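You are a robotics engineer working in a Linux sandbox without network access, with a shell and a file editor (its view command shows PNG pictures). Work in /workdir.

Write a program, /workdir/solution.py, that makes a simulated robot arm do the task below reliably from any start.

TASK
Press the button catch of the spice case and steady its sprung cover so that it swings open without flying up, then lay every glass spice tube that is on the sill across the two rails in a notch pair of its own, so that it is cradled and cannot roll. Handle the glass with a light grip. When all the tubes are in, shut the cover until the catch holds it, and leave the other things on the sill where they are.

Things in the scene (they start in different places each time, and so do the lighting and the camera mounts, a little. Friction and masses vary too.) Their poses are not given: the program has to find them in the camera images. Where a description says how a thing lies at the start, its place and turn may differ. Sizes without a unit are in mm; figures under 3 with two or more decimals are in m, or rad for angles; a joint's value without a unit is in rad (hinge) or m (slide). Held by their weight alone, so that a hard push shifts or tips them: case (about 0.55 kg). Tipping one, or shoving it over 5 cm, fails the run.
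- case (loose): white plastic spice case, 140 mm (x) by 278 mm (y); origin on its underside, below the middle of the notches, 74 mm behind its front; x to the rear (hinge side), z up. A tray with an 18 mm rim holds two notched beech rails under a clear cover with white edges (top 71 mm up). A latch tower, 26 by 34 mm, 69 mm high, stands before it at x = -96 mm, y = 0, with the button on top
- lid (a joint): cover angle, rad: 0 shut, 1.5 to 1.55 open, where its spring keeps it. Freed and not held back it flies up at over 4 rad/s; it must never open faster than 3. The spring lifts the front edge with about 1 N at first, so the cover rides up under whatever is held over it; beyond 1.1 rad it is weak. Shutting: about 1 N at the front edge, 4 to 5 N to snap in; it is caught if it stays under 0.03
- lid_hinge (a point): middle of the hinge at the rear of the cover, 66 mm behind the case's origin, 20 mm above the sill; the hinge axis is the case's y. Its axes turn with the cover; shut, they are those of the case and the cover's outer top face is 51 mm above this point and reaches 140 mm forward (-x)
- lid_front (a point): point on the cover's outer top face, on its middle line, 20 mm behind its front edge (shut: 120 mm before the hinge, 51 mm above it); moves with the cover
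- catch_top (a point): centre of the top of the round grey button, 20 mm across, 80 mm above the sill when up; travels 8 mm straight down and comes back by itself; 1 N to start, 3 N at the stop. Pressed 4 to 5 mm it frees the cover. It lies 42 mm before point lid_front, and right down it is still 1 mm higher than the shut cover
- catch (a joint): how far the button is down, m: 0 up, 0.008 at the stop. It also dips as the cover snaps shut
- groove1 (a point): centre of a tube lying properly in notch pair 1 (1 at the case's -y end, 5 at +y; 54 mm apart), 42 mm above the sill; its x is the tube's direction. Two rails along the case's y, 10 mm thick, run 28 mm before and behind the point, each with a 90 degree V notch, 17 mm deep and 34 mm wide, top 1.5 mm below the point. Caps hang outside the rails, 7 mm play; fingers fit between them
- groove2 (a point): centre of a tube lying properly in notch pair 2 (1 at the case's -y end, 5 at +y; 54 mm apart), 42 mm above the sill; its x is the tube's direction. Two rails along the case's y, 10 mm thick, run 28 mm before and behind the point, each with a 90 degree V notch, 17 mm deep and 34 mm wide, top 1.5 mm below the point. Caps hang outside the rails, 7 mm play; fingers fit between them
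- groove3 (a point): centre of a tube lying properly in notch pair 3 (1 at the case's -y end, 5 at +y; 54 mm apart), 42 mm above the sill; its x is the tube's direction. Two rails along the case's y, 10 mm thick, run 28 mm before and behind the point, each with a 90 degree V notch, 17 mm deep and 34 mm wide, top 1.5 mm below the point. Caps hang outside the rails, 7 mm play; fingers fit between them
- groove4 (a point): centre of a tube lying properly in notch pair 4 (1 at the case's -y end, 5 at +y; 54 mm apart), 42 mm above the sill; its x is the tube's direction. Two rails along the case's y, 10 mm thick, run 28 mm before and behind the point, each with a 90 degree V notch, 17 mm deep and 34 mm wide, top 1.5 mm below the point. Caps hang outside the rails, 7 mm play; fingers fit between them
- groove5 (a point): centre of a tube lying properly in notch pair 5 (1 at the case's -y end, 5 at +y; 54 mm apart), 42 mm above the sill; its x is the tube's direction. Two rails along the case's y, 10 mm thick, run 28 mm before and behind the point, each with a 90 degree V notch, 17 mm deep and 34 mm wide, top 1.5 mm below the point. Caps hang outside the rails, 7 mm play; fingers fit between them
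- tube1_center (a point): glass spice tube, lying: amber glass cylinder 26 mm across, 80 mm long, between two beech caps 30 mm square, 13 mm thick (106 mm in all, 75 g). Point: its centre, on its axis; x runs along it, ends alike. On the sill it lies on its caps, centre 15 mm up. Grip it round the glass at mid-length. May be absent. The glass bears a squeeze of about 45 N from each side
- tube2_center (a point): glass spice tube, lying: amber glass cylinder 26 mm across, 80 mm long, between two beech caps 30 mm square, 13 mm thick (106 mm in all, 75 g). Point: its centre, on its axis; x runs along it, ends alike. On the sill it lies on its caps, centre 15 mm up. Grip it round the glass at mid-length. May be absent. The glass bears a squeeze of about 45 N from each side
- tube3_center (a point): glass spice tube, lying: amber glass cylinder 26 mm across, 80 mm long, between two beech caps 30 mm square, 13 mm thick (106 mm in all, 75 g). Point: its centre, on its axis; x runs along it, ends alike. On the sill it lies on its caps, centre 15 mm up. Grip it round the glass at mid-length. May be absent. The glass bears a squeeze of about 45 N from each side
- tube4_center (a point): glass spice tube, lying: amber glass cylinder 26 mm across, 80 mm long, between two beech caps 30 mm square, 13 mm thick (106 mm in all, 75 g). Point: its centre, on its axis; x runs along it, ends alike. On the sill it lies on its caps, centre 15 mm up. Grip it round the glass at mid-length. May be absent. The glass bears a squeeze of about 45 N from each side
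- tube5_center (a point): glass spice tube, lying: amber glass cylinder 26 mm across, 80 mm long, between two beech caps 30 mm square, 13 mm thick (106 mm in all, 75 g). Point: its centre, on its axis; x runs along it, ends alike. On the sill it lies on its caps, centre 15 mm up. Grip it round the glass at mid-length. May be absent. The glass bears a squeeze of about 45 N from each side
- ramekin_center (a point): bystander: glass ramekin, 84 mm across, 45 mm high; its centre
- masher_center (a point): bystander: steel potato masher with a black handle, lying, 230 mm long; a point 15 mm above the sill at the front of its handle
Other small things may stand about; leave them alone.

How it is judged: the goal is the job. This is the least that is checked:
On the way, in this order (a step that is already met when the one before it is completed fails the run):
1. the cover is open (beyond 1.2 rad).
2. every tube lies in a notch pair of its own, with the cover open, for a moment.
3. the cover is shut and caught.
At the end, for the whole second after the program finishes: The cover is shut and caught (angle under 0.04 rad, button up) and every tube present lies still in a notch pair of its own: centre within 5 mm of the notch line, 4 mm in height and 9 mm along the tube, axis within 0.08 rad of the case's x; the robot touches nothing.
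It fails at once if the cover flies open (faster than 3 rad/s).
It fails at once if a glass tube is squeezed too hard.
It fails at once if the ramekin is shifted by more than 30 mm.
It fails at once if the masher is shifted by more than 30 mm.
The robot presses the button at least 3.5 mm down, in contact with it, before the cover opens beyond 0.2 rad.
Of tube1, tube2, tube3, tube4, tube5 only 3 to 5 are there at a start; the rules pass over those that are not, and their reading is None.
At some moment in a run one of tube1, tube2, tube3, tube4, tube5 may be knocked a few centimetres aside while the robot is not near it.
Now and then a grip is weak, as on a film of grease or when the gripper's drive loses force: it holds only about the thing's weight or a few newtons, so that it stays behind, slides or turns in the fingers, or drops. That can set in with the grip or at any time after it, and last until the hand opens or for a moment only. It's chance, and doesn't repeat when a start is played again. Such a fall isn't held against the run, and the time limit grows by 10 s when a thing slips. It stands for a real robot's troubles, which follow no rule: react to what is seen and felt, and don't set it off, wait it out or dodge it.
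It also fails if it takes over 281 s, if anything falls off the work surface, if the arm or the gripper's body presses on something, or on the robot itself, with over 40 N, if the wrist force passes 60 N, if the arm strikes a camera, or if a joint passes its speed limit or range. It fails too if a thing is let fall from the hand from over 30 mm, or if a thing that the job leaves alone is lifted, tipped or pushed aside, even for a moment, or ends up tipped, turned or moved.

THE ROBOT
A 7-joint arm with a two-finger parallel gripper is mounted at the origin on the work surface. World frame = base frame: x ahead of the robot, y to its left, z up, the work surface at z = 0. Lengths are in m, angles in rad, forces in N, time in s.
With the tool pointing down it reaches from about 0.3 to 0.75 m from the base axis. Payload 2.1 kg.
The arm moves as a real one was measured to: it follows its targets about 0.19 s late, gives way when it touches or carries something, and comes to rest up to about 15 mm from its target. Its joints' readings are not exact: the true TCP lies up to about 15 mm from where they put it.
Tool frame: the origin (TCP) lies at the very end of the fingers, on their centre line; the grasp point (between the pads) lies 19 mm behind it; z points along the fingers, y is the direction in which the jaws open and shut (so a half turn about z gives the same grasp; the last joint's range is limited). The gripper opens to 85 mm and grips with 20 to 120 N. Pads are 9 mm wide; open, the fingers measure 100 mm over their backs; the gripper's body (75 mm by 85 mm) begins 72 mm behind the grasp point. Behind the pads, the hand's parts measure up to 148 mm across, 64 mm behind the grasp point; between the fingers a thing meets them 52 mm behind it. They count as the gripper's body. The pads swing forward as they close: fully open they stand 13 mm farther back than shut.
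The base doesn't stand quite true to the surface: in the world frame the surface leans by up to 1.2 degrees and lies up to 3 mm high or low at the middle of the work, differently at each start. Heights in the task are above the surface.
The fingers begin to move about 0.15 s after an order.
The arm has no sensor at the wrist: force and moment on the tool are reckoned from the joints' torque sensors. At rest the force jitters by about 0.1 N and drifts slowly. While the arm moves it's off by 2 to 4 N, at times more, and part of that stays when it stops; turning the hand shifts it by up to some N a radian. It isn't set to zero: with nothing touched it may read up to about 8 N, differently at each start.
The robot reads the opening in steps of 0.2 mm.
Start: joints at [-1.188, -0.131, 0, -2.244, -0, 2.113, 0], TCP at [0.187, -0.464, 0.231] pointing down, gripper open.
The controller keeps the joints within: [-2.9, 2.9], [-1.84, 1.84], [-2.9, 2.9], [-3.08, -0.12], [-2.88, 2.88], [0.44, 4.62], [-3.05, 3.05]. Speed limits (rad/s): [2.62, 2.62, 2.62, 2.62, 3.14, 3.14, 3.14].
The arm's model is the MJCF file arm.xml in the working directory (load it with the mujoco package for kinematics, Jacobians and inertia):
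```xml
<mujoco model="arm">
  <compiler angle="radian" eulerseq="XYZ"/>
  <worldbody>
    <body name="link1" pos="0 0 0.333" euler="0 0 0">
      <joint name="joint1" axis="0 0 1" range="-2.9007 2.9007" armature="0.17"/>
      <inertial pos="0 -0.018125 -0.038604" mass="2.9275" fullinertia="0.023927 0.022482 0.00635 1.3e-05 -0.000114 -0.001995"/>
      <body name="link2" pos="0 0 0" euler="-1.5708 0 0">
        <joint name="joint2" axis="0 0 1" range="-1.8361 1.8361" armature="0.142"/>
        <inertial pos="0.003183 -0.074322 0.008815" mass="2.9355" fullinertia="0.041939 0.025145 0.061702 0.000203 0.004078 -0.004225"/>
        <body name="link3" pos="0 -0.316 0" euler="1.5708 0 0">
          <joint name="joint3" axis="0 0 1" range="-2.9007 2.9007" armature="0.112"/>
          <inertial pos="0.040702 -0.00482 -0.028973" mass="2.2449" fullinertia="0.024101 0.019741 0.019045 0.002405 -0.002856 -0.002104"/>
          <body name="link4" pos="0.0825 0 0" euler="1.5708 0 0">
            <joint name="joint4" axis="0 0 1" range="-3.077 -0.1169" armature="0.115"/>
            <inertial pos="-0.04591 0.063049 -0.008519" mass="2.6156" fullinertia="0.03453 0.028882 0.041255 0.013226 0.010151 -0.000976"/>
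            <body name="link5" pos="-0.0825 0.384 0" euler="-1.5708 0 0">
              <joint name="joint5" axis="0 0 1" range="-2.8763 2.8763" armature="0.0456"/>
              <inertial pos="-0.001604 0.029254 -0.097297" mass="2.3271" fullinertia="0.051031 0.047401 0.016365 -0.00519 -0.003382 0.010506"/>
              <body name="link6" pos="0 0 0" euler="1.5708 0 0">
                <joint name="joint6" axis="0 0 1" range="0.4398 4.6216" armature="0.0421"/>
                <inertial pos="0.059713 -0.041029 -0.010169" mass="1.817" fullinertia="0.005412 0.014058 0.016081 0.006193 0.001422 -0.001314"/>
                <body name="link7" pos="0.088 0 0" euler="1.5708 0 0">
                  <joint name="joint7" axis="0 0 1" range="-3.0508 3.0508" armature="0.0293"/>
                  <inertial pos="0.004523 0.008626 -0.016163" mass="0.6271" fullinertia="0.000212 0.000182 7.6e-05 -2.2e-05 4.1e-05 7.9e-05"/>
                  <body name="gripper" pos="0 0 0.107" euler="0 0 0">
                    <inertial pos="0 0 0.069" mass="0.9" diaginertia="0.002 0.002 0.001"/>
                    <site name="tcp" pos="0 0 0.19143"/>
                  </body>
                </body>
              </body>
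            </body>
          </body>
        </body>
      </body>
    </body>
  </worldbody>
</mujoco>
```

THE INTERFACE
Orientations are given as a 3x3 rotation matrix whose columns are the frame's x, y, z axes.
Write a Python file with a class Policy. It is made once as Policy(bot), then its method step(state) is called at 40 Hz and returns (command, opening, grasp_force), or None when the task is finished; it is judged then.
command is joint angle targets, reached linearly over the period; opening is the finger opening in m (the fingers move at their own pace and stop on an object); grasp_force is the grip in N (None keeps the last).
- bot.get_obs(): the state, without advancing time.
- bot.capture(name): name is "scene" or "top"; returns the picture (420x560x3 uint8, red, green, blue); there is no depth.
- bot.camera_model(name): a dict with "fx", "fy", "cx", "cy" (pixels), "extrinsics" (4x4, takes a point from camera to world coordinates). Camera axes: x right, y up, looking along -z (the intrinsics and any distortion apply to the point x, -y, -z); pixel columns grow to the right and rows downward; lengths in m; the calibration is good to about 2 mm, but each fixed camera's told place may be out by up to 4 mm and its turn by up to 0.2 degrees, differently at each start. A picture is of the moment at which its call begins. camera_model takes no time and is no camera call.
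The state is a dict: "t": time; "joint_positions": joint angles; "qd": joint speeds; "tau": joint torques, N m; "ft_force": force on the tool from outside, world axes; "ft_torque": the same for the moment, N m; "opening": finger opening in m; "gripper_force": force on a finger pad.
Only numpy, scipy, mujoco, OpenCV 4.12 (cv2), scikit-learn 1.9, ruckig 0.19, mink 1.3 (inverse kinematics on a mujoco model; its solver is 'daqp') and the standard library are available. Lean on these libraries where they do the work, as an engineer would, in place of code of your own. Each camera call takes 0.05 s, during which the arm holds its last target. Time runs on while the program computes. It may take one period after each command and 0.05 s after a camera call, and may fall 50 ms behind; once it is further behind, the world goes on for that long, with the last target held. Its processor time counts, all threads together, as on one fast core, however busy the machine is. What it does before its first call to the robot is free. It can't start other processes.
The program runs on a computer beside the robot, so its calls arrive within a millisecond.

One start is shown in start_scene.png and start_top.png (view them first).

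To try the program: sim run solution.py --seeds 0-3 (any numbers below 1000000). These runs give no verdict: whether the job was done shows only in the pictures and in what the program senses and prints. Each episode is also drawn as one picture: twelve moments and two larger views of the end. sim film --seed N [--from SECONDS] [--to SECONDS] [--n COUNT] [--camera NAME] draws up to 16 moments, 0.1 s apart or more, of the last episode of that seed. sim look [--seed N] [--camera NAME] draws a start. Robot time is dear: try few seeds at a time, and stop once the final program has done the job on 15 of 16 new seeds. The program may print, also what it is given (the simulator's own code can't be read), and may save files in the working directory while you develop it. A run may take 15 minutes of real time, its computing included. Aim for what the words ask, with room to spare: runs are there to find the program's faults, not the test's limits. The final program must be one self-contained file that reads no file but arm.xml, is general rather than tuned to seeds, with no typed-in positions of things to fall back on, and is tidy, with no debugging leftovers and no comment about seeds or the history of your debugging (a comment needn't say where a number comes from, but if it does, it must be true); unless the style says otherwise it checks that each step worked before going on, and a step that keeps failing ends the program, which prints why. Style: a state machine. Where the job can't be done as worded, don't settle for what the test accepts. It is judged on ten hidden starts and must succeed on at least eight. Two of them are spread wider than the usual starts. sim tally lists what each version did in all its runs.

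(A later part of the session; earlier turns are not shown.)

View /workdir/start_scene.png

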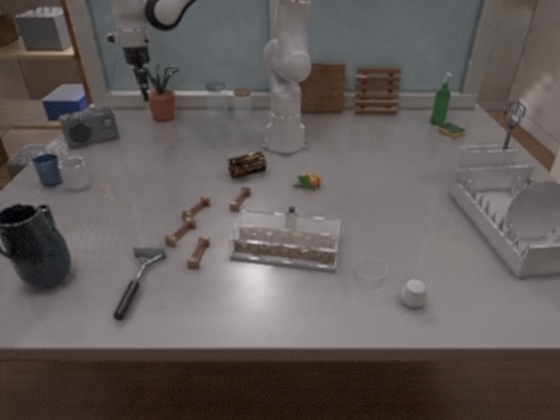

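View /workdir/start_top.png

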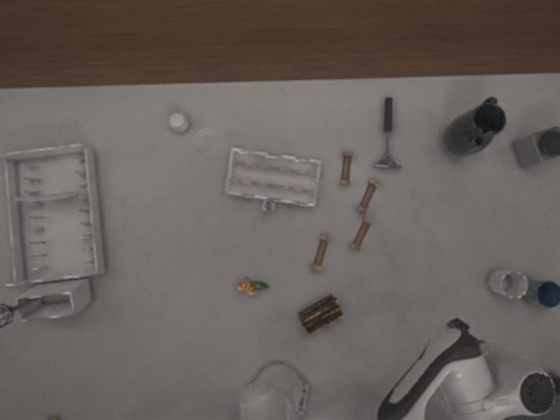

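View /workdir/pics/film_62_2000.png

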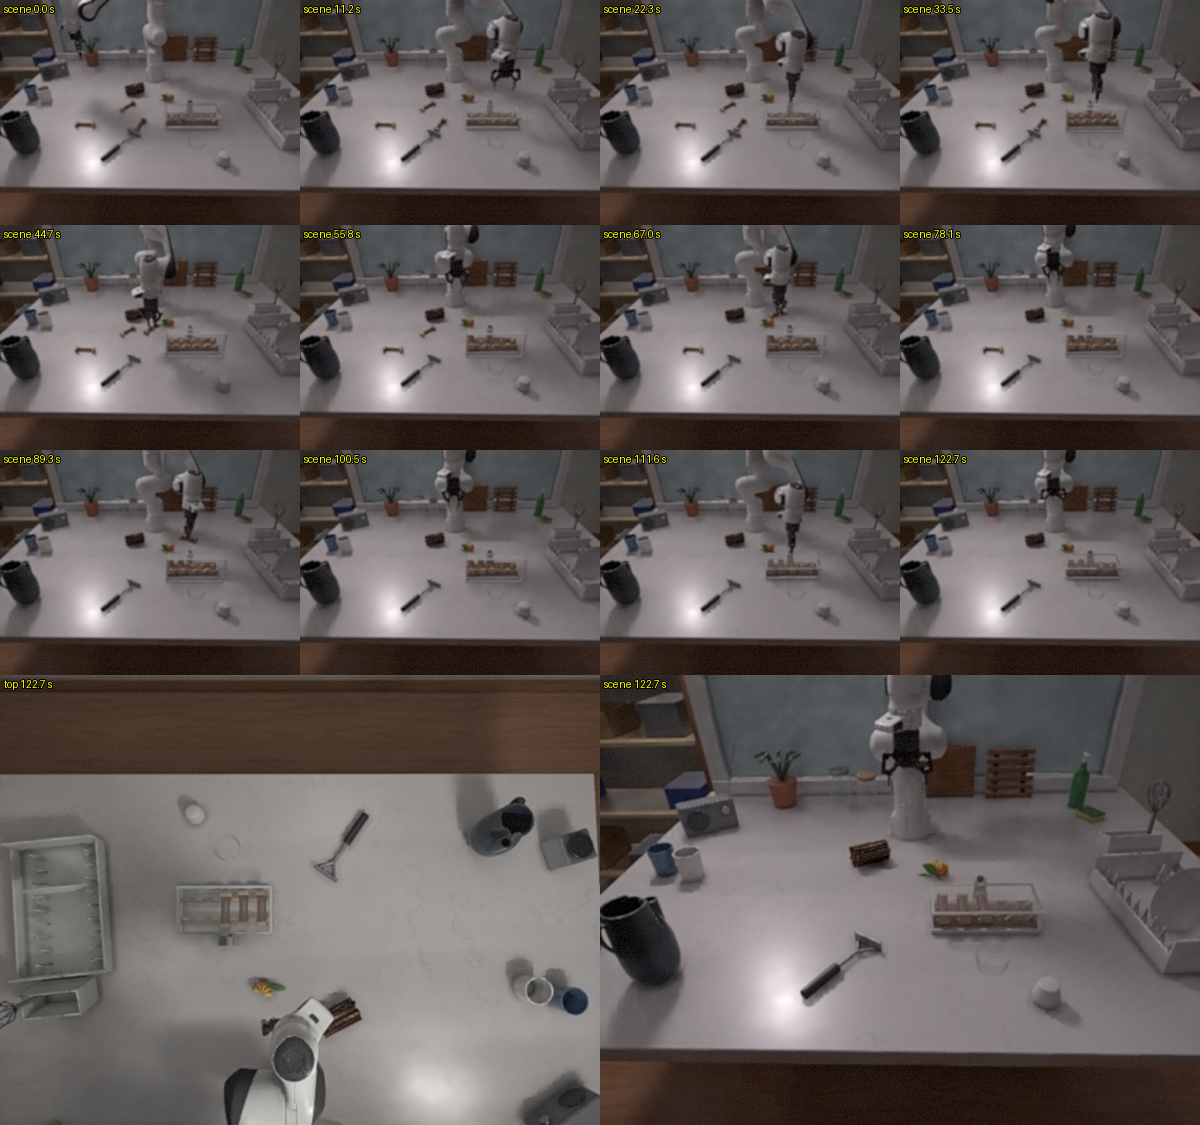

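```bash
cd /workdir && sim run solution.py --seeds 2004-2009 | grep -v drawn
```

```text
seed 2004: ran (146.24 s, 5.82 s of it while the program computed)
  peaks (forces smoothed over 0.04 s; joint_speed as a share of its limit): {'wrist_N': 10.76, 'joint_speed': 0.6}
  printed:
    Done: 4 tubes lie in their notches and the cover is shut.
seed 2005: ran (122.97 s, 4.6 s of it while the program computed)
  peaks (forces smoothed over 0.04 s; joint_speed as a share of its limit): {'wrist_N': 15.29, 'joint_speed': 0.6}
  printed:
    Done: 3 tubes lie in their notches and the cover is shut.
seed 2006: ran (122.02 s, 4.47 s of it while the program computed)
  peaks (forces smoothed over 0.04 s; joint_speed as a share of its limit): {'wrist_N': 14.33, 'joint_speed': 0.6}
  printed:
    Done: 3 tubes lie in their notches and the cover is shut.
seed 2007: ran (122.03 s, 4.51 s of it while the program computed)
  peaks (forces smoothed over 0.04 s; joint_speed as a share of its limit): {'wrist_N': 11.63, 'joint_speed': 0.6}
  printed:
    Done: 3 tubes lie in their notches and the cover is shut.
seed 2008: ran (162.86 s, 6.13 s of it while the program computed)
  peaks (forces smoothed over 0.04 s; joint_speed as a share of its limit): {'wrist_N': 12.91, 'joint_speed': 0.6}
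  printed:
    Done: 4 tubes lie in their notches and the cover is shut.
seed 2009: ran (180.53 s, 6.23 s of it while the program computed)
  peaks (forces smoothed over 0.04 s; joint_speed as a share of its limit): {'wrist_N': 12.15, 'joint_speed': 0.6}
  printed:
    At 86 s the tube has slipped out of the fingers.
    Done: 4 tubes lie in their notches and the cover is shut.
6 run
```

```bash
cd /workdir && sim run solution.py --seeds 2010-2015 | grep -v drawn; sim tally | tail -3
cat > mont.py <<'E'
import cv2,glob,sys,numpy as np
seeds=sys.argv[2:]
rows=[]
for s in seeds:
    f=sorted(glob.glob(f'pics/film_*_{s}.png'))[-1]
    im=cv2.imread(f)[675:].copy()
    top=im[100:380,70:570]; sc=im[130:410,680:1130]
    r=np.hstack([top,sc]); cv2.putText(r,s,(5,20),0,0.7,(0,255,255),2); rows.append(r)
cv2.imwrite(sys.argv[1],np.vstack([np.hstack(rows[i:i+2]) for i in range(0,len(rows),2)]))
E
python mont.py pics/m1.png 2000 2001 2002 2003 2004 2005 2006 2007; python mont.py pics/m2.png 2008 2009 2010 2011 2012 2013 2014 2015
```

```text
seed 2010: ran (146.82 s, 5.38 s of it while the program computed)
  peaks (forces smoothed over 0.04 s; joint_speed as a share of its limit): {'wrist_N': 14.0, 'joint_speed': 0.6}
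  printed:
    Done: 4 tubes lie in their notches and the cover is shut.
seed 2011: ran (146.57 s, 5.42 s of it while the program computed)
  peaks (forces smoothed over 0.04 s; joint_speed as a share of its limit): {'wrist_N': 12.51, 'joint_speed': 0.6}
  printed:
    Done: 4 tubes lie in their notches and the cover is shut.
seed 2012: ran (122.81 s, 4.93 s of it while the program computed)
  peaks (forces smoothed over 0.04 s; joint_speed as a share of its limit): {'wrist_N': 12.76, 'joint_speed': 0.6}
  printed:
    Done: 3 tubes lie in their notches and the cover is shut.
seed 2013: ran (124.97 s, 4.89 s of it while the program computed)
  peaks (forces smoothed over 0.04 s; joint_speed as a share of its limit): {'wrist_N': 11.57, 'joint_speed': 0.6}
  printed:
    Done: 3 tubes lie in their notches and the cover is shut.
seed 2014: ran (140.46 s, 5.11 s of it while the program computed)
  peaks (forces smoothed over 0.04 s; joint_speed as a share of its limit): {'wrist_N': 13.71, 'joint_speed': 0.6}
  printed:
    Done: 4 tubes lie in their notches and the cover is shut.
seed 2015: ran (160.82 s, 6.32 s of it while the program computed)
  peaks (forces smoothed over 0.04 s; joint_speed as a share of its limit): {'wrist_N': 13.83, 'joint_speed': 0.6}
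  printed:
    Done: 4 tubes lie in their notches and the cover is shut.
6 run
version 13, dev.py: 1 runs, on seeds 1009; peak wrist force 21 N, highest fall 0 mm, largest shift of a thing to be left alone 0 mm
version 14, dev.py: 1 runs, on seeds 1009; peak wrist force 14 N, highest fall 0 mm, largest shift of a thing to be left alone 0 mm
version 15, solution.py as it stands: 16 runs, on seeds 2000-2015; peak wrist force 15 N, highest fall 9 mm, largest shift of a thing to be left alone 1 mm
```

View /workdir/pics/m1.png

View /workdir/pics/m2.png

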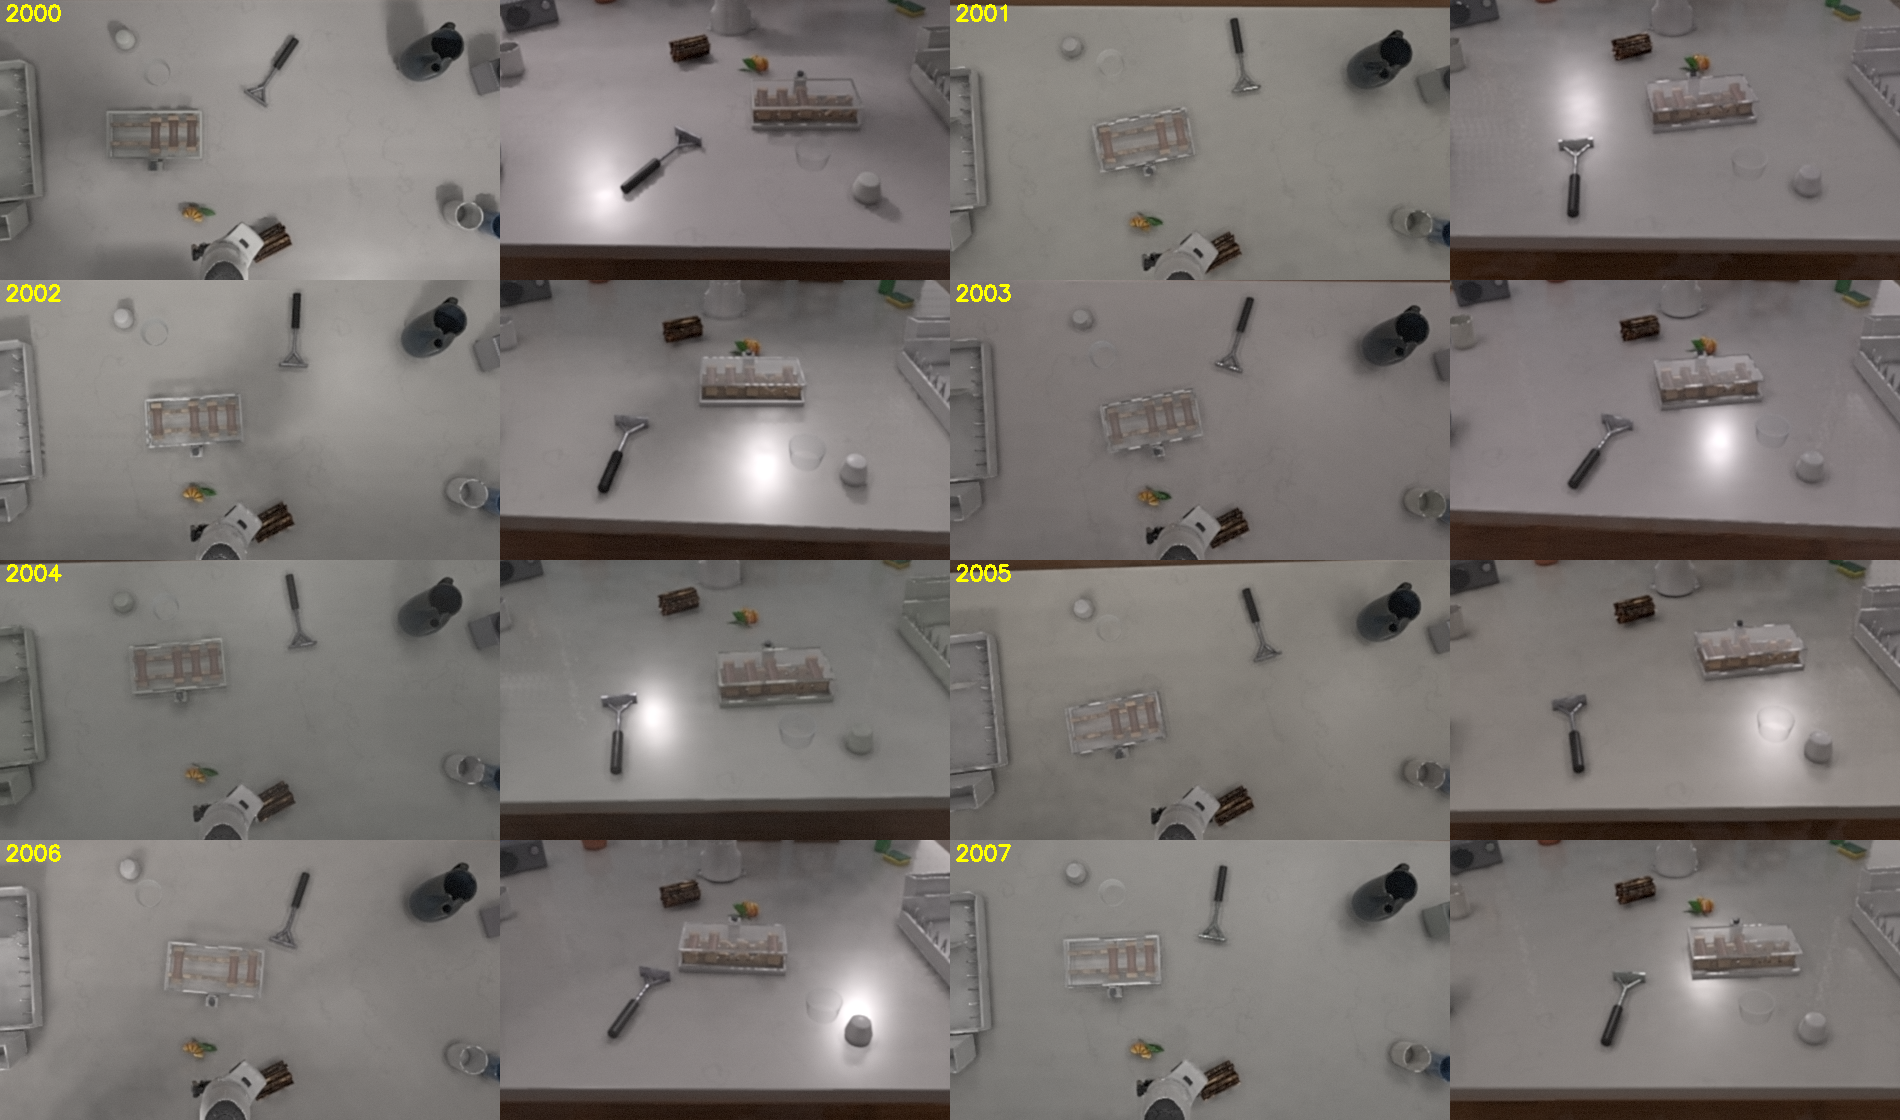

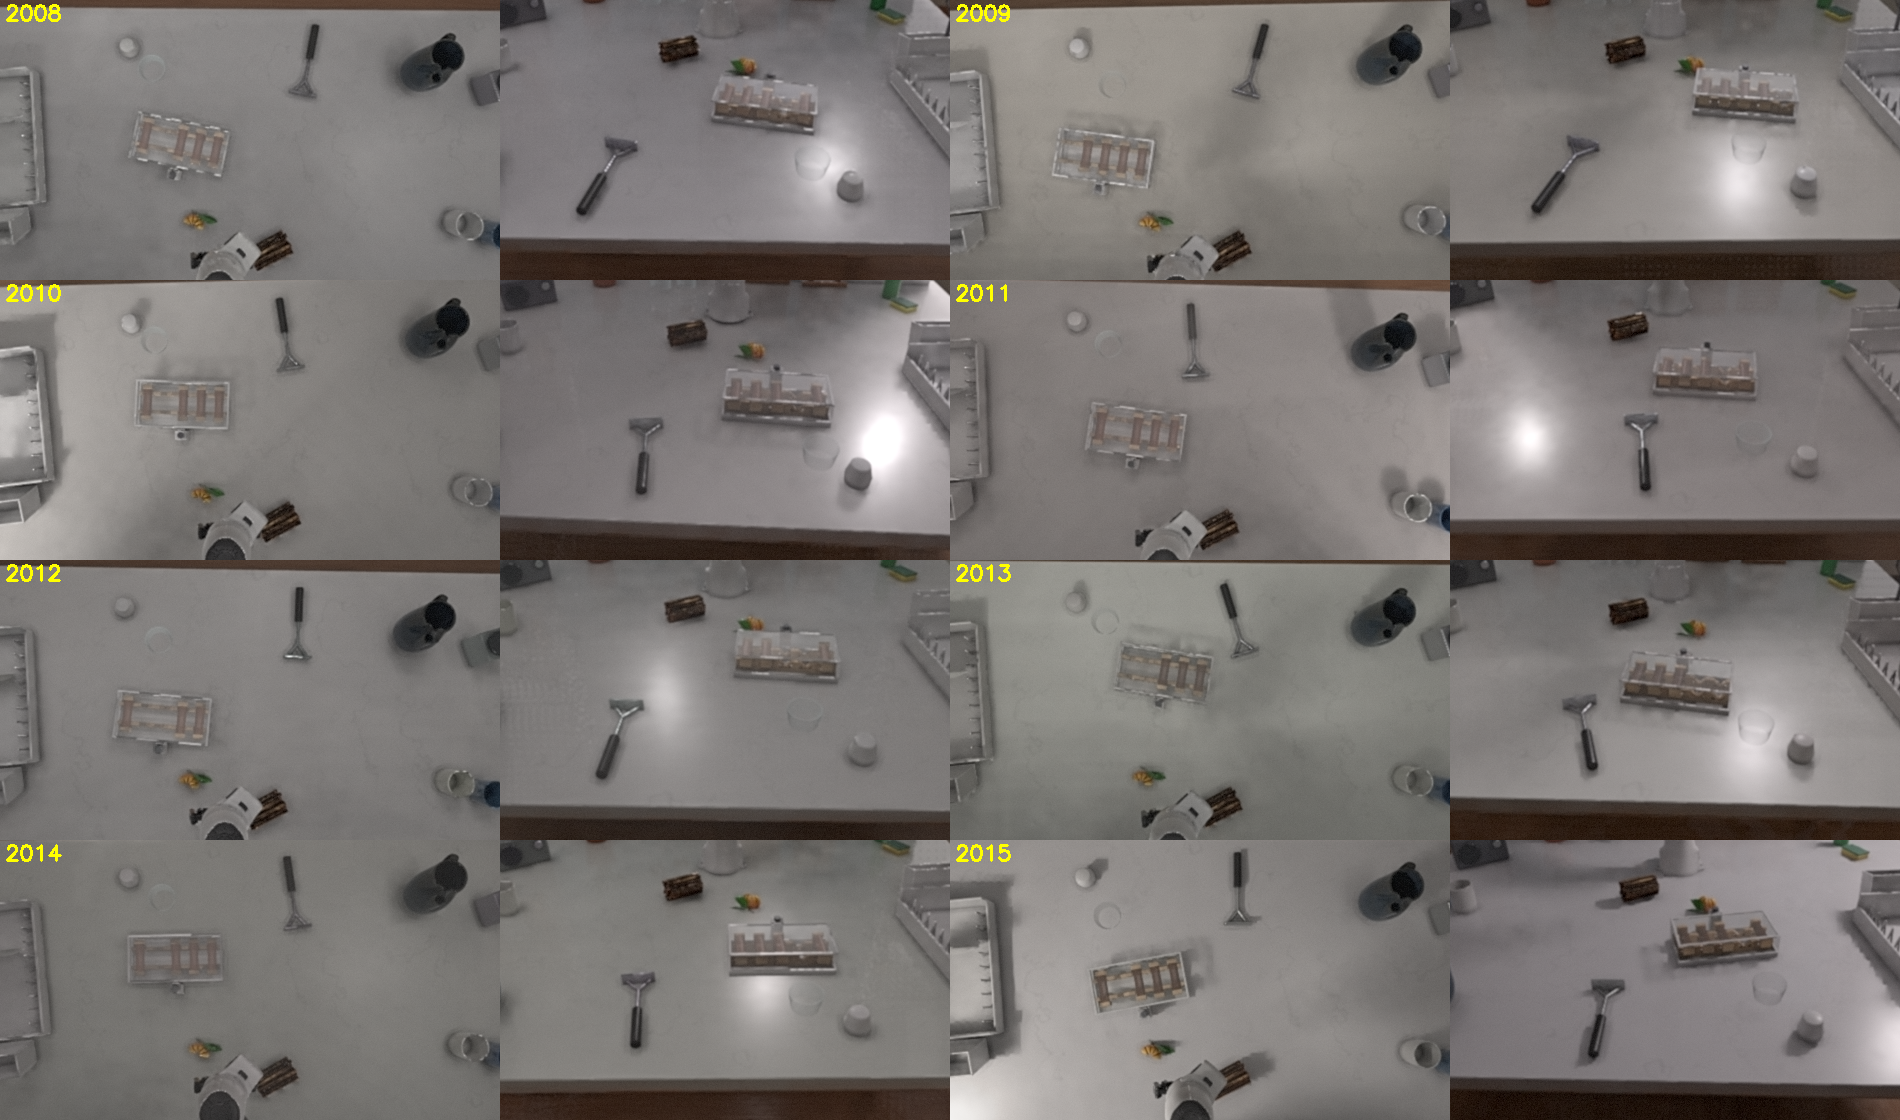

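```bash
cd /workdir && python - <<'E'
import cv2,glob,numpy as np
ims=[cv2.imread(sorted(glob.glob(f'pics/film_*_{s}.png'))[-1])[:675] for s in (2005,2008,2009,2015)]
cv2.imwrite('pics/m3.png',np.vstack(ims[:2])); cv2.imwrite('pics/m4.png',np.vstack(ims[2:]))
E
grep -h "Done: 5" all.log last.log | sort | uniq -c; grep -n -B400 "Done: 5" all.log | grep "seed [0-9]*: ran" | tail -5
awk 'length>120' solution.py | wc -l; python -m pyflakes solution.py 2>&1 | head; grep -n -i "seed\|debug\|TODO\|open(" solution.py; grep -n "#" solution.py
```

View /workdir/pics/m3.png

View /workdir/pics/m4.png

```text
      4     Done: 5 tubes lie in their notches and the cover is shut.
373-seed 9: ran (172.1 s, 5.83 s of it while the program computed)
419-seed 6: ran (165.15 s, 5.2 s of it while the program computed)
463-seed 1: ran (228.67 s, 9.07 s of it while the program computed)
521-seed 16: ran (167.69 s, 6.39 s of it while the program computed)
559-seed 18: ran (167.65 s, 6.25 s of it while the program computed)
0
26:# The case, in its own frame.
37:# A tube.
41:# The dark parts of one half of the open hand: half thickness and (y, z) outline in the
42:# tool frame, in mm, fitted to pictures of it.
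54:# ---------------------------------------------------------------------------- geometry
162:# ------------------------------------------------------------------------------ vision
589:# ----------------------------------------------------------------- the hand and its room
593:PRESS_OPENING = 0.042       # one finger on the button, the other on the cover
595:HELD_OPENING = 0.0245       # what the opening reads with the pads pressed on the glass
596:GRIP_DEPTH = 0.011          # fingertips beyond the axis of a held tube
597:CARRY_Z, OVER_COVER_Z = 0.100, 0.200    # fingertip heights above the sill
708:# Ways to take a tube as (drawback, opening, shift along it, roll, twist, depth), best first.
785:# ------------------------------------------------------------------------------ the arm
793:    # Stiffness and dry friction of the arm's own controller, fitted to its motion.
942:# --------------------------------------------------------------------- the state machine
958:    # Where the hand shows itself to the cameras: x, y and outward lean.
962:    # Where the hand waits while the cameras look; it changes over when a tube is not in sight.
964:    # Cover angles that the rear finger follows.
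996:    # ---- helpers
1090:            # The height of a propped-up tube is only inferred: reach deeper after each miss.
1124:    # ---- states
1188:        self.tube_count = max(self.tube_count, sorted(self.counts)[-2])      # as many as were seen twice
1255:        # First show the tube side-on to the scene camera, before the case and not too near the base.
1325:            # The touch tells the case's height better than the pictures of its rails did.
```

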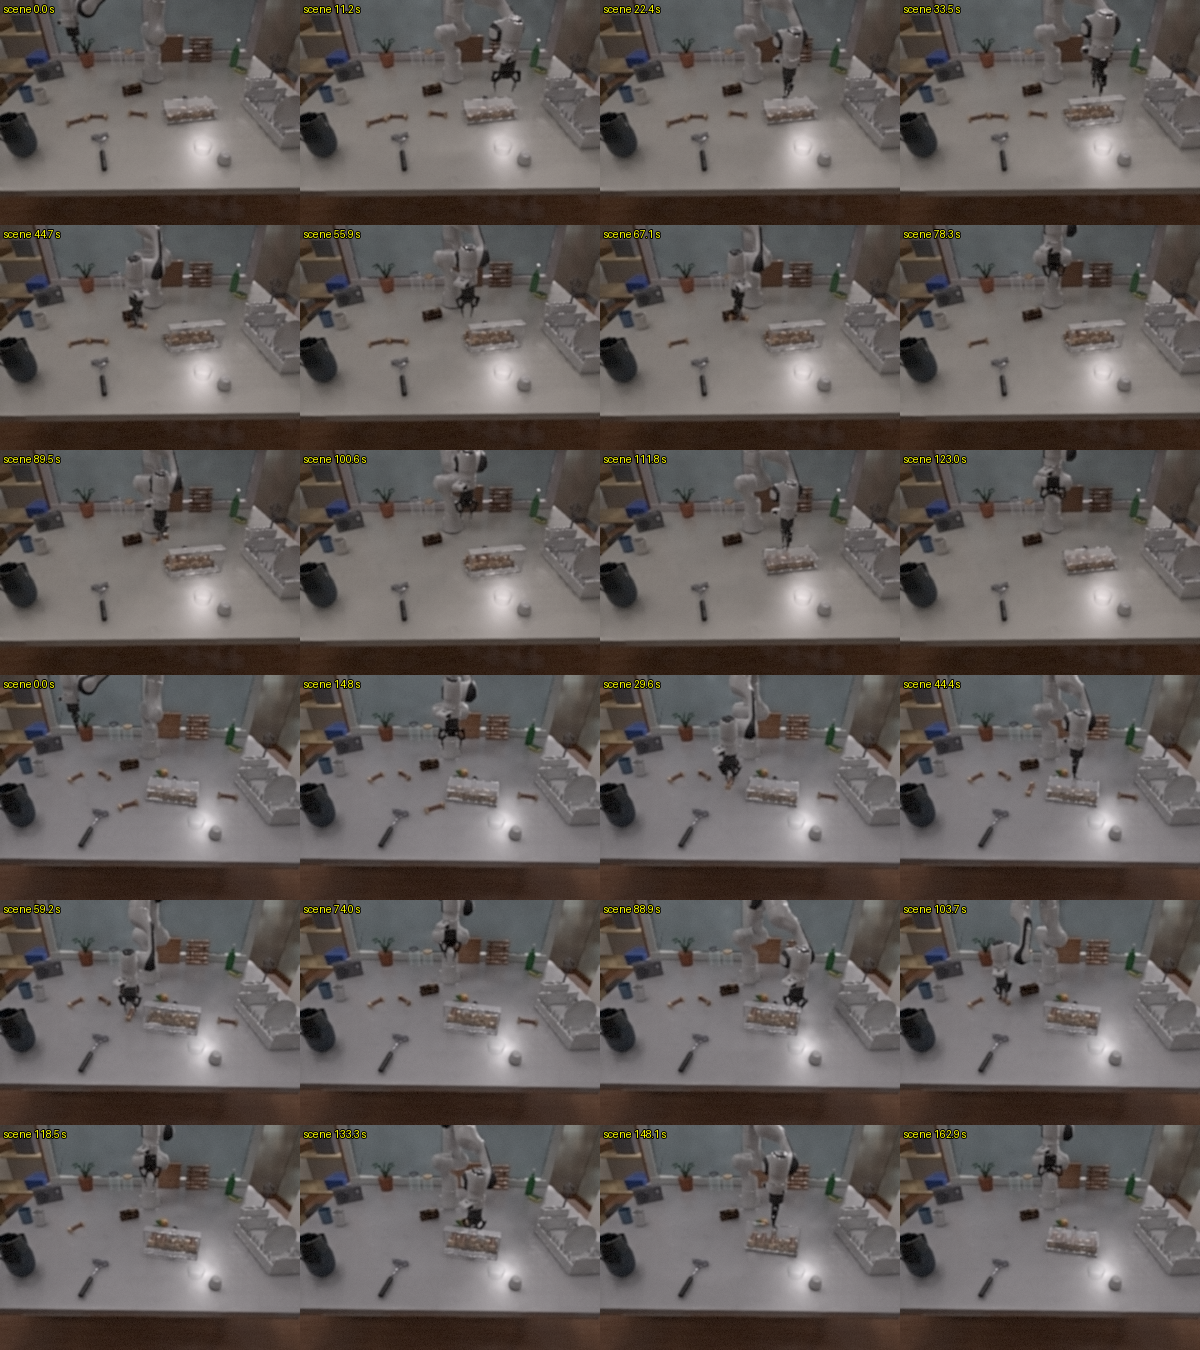

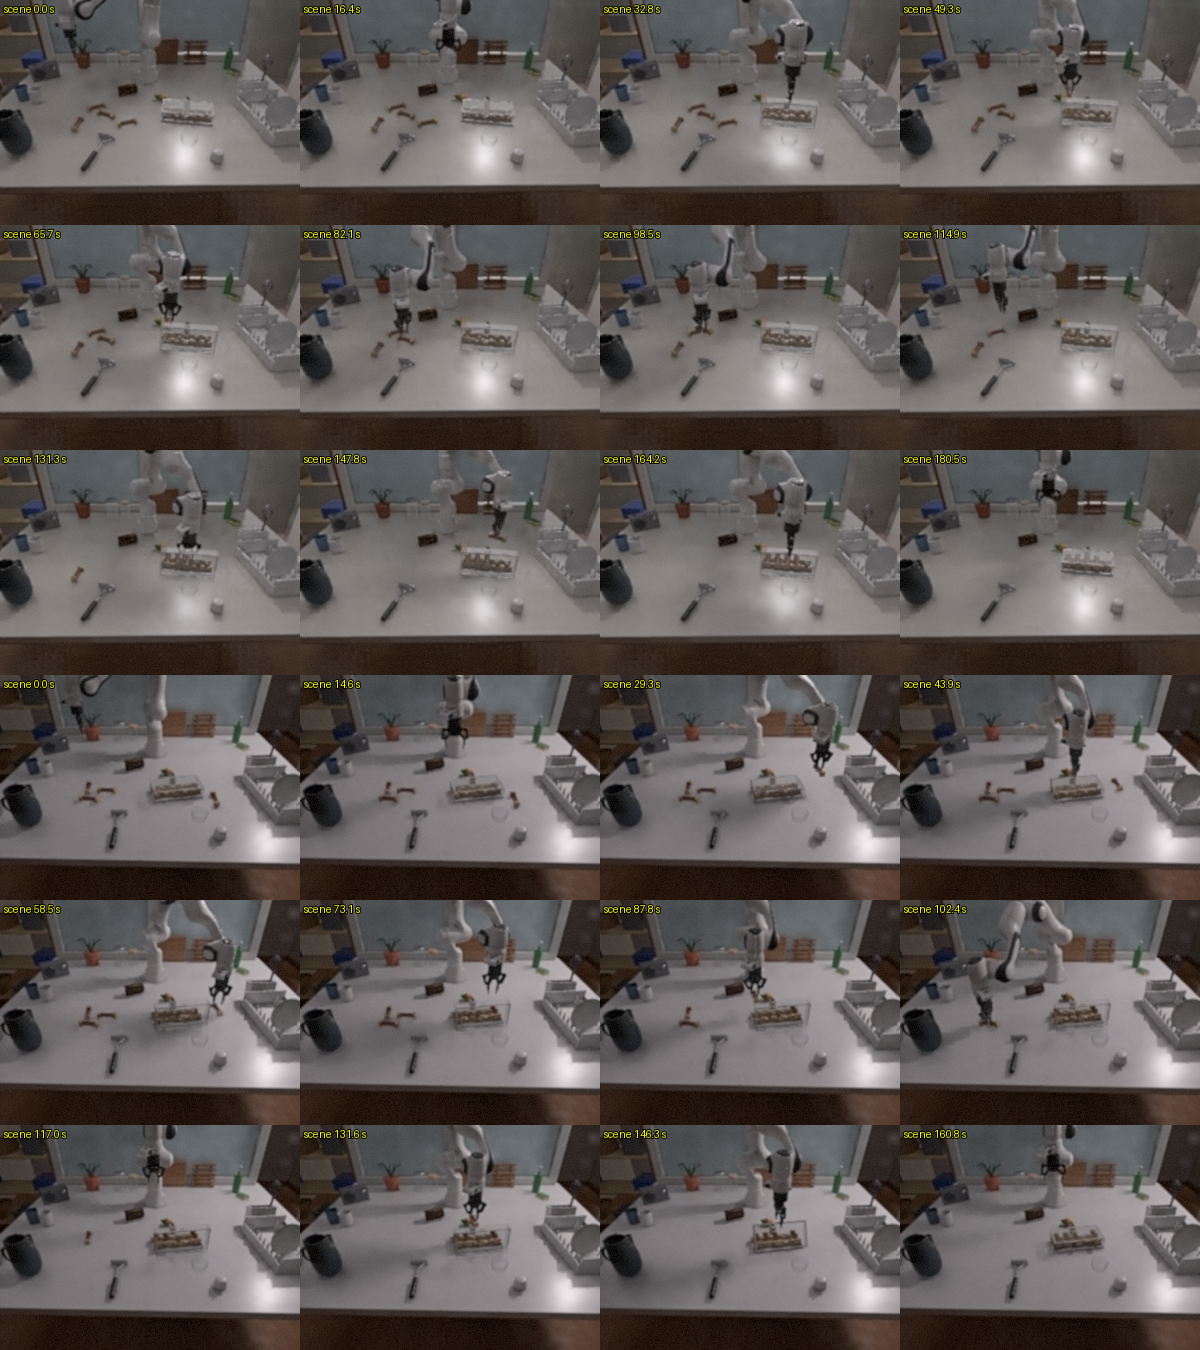

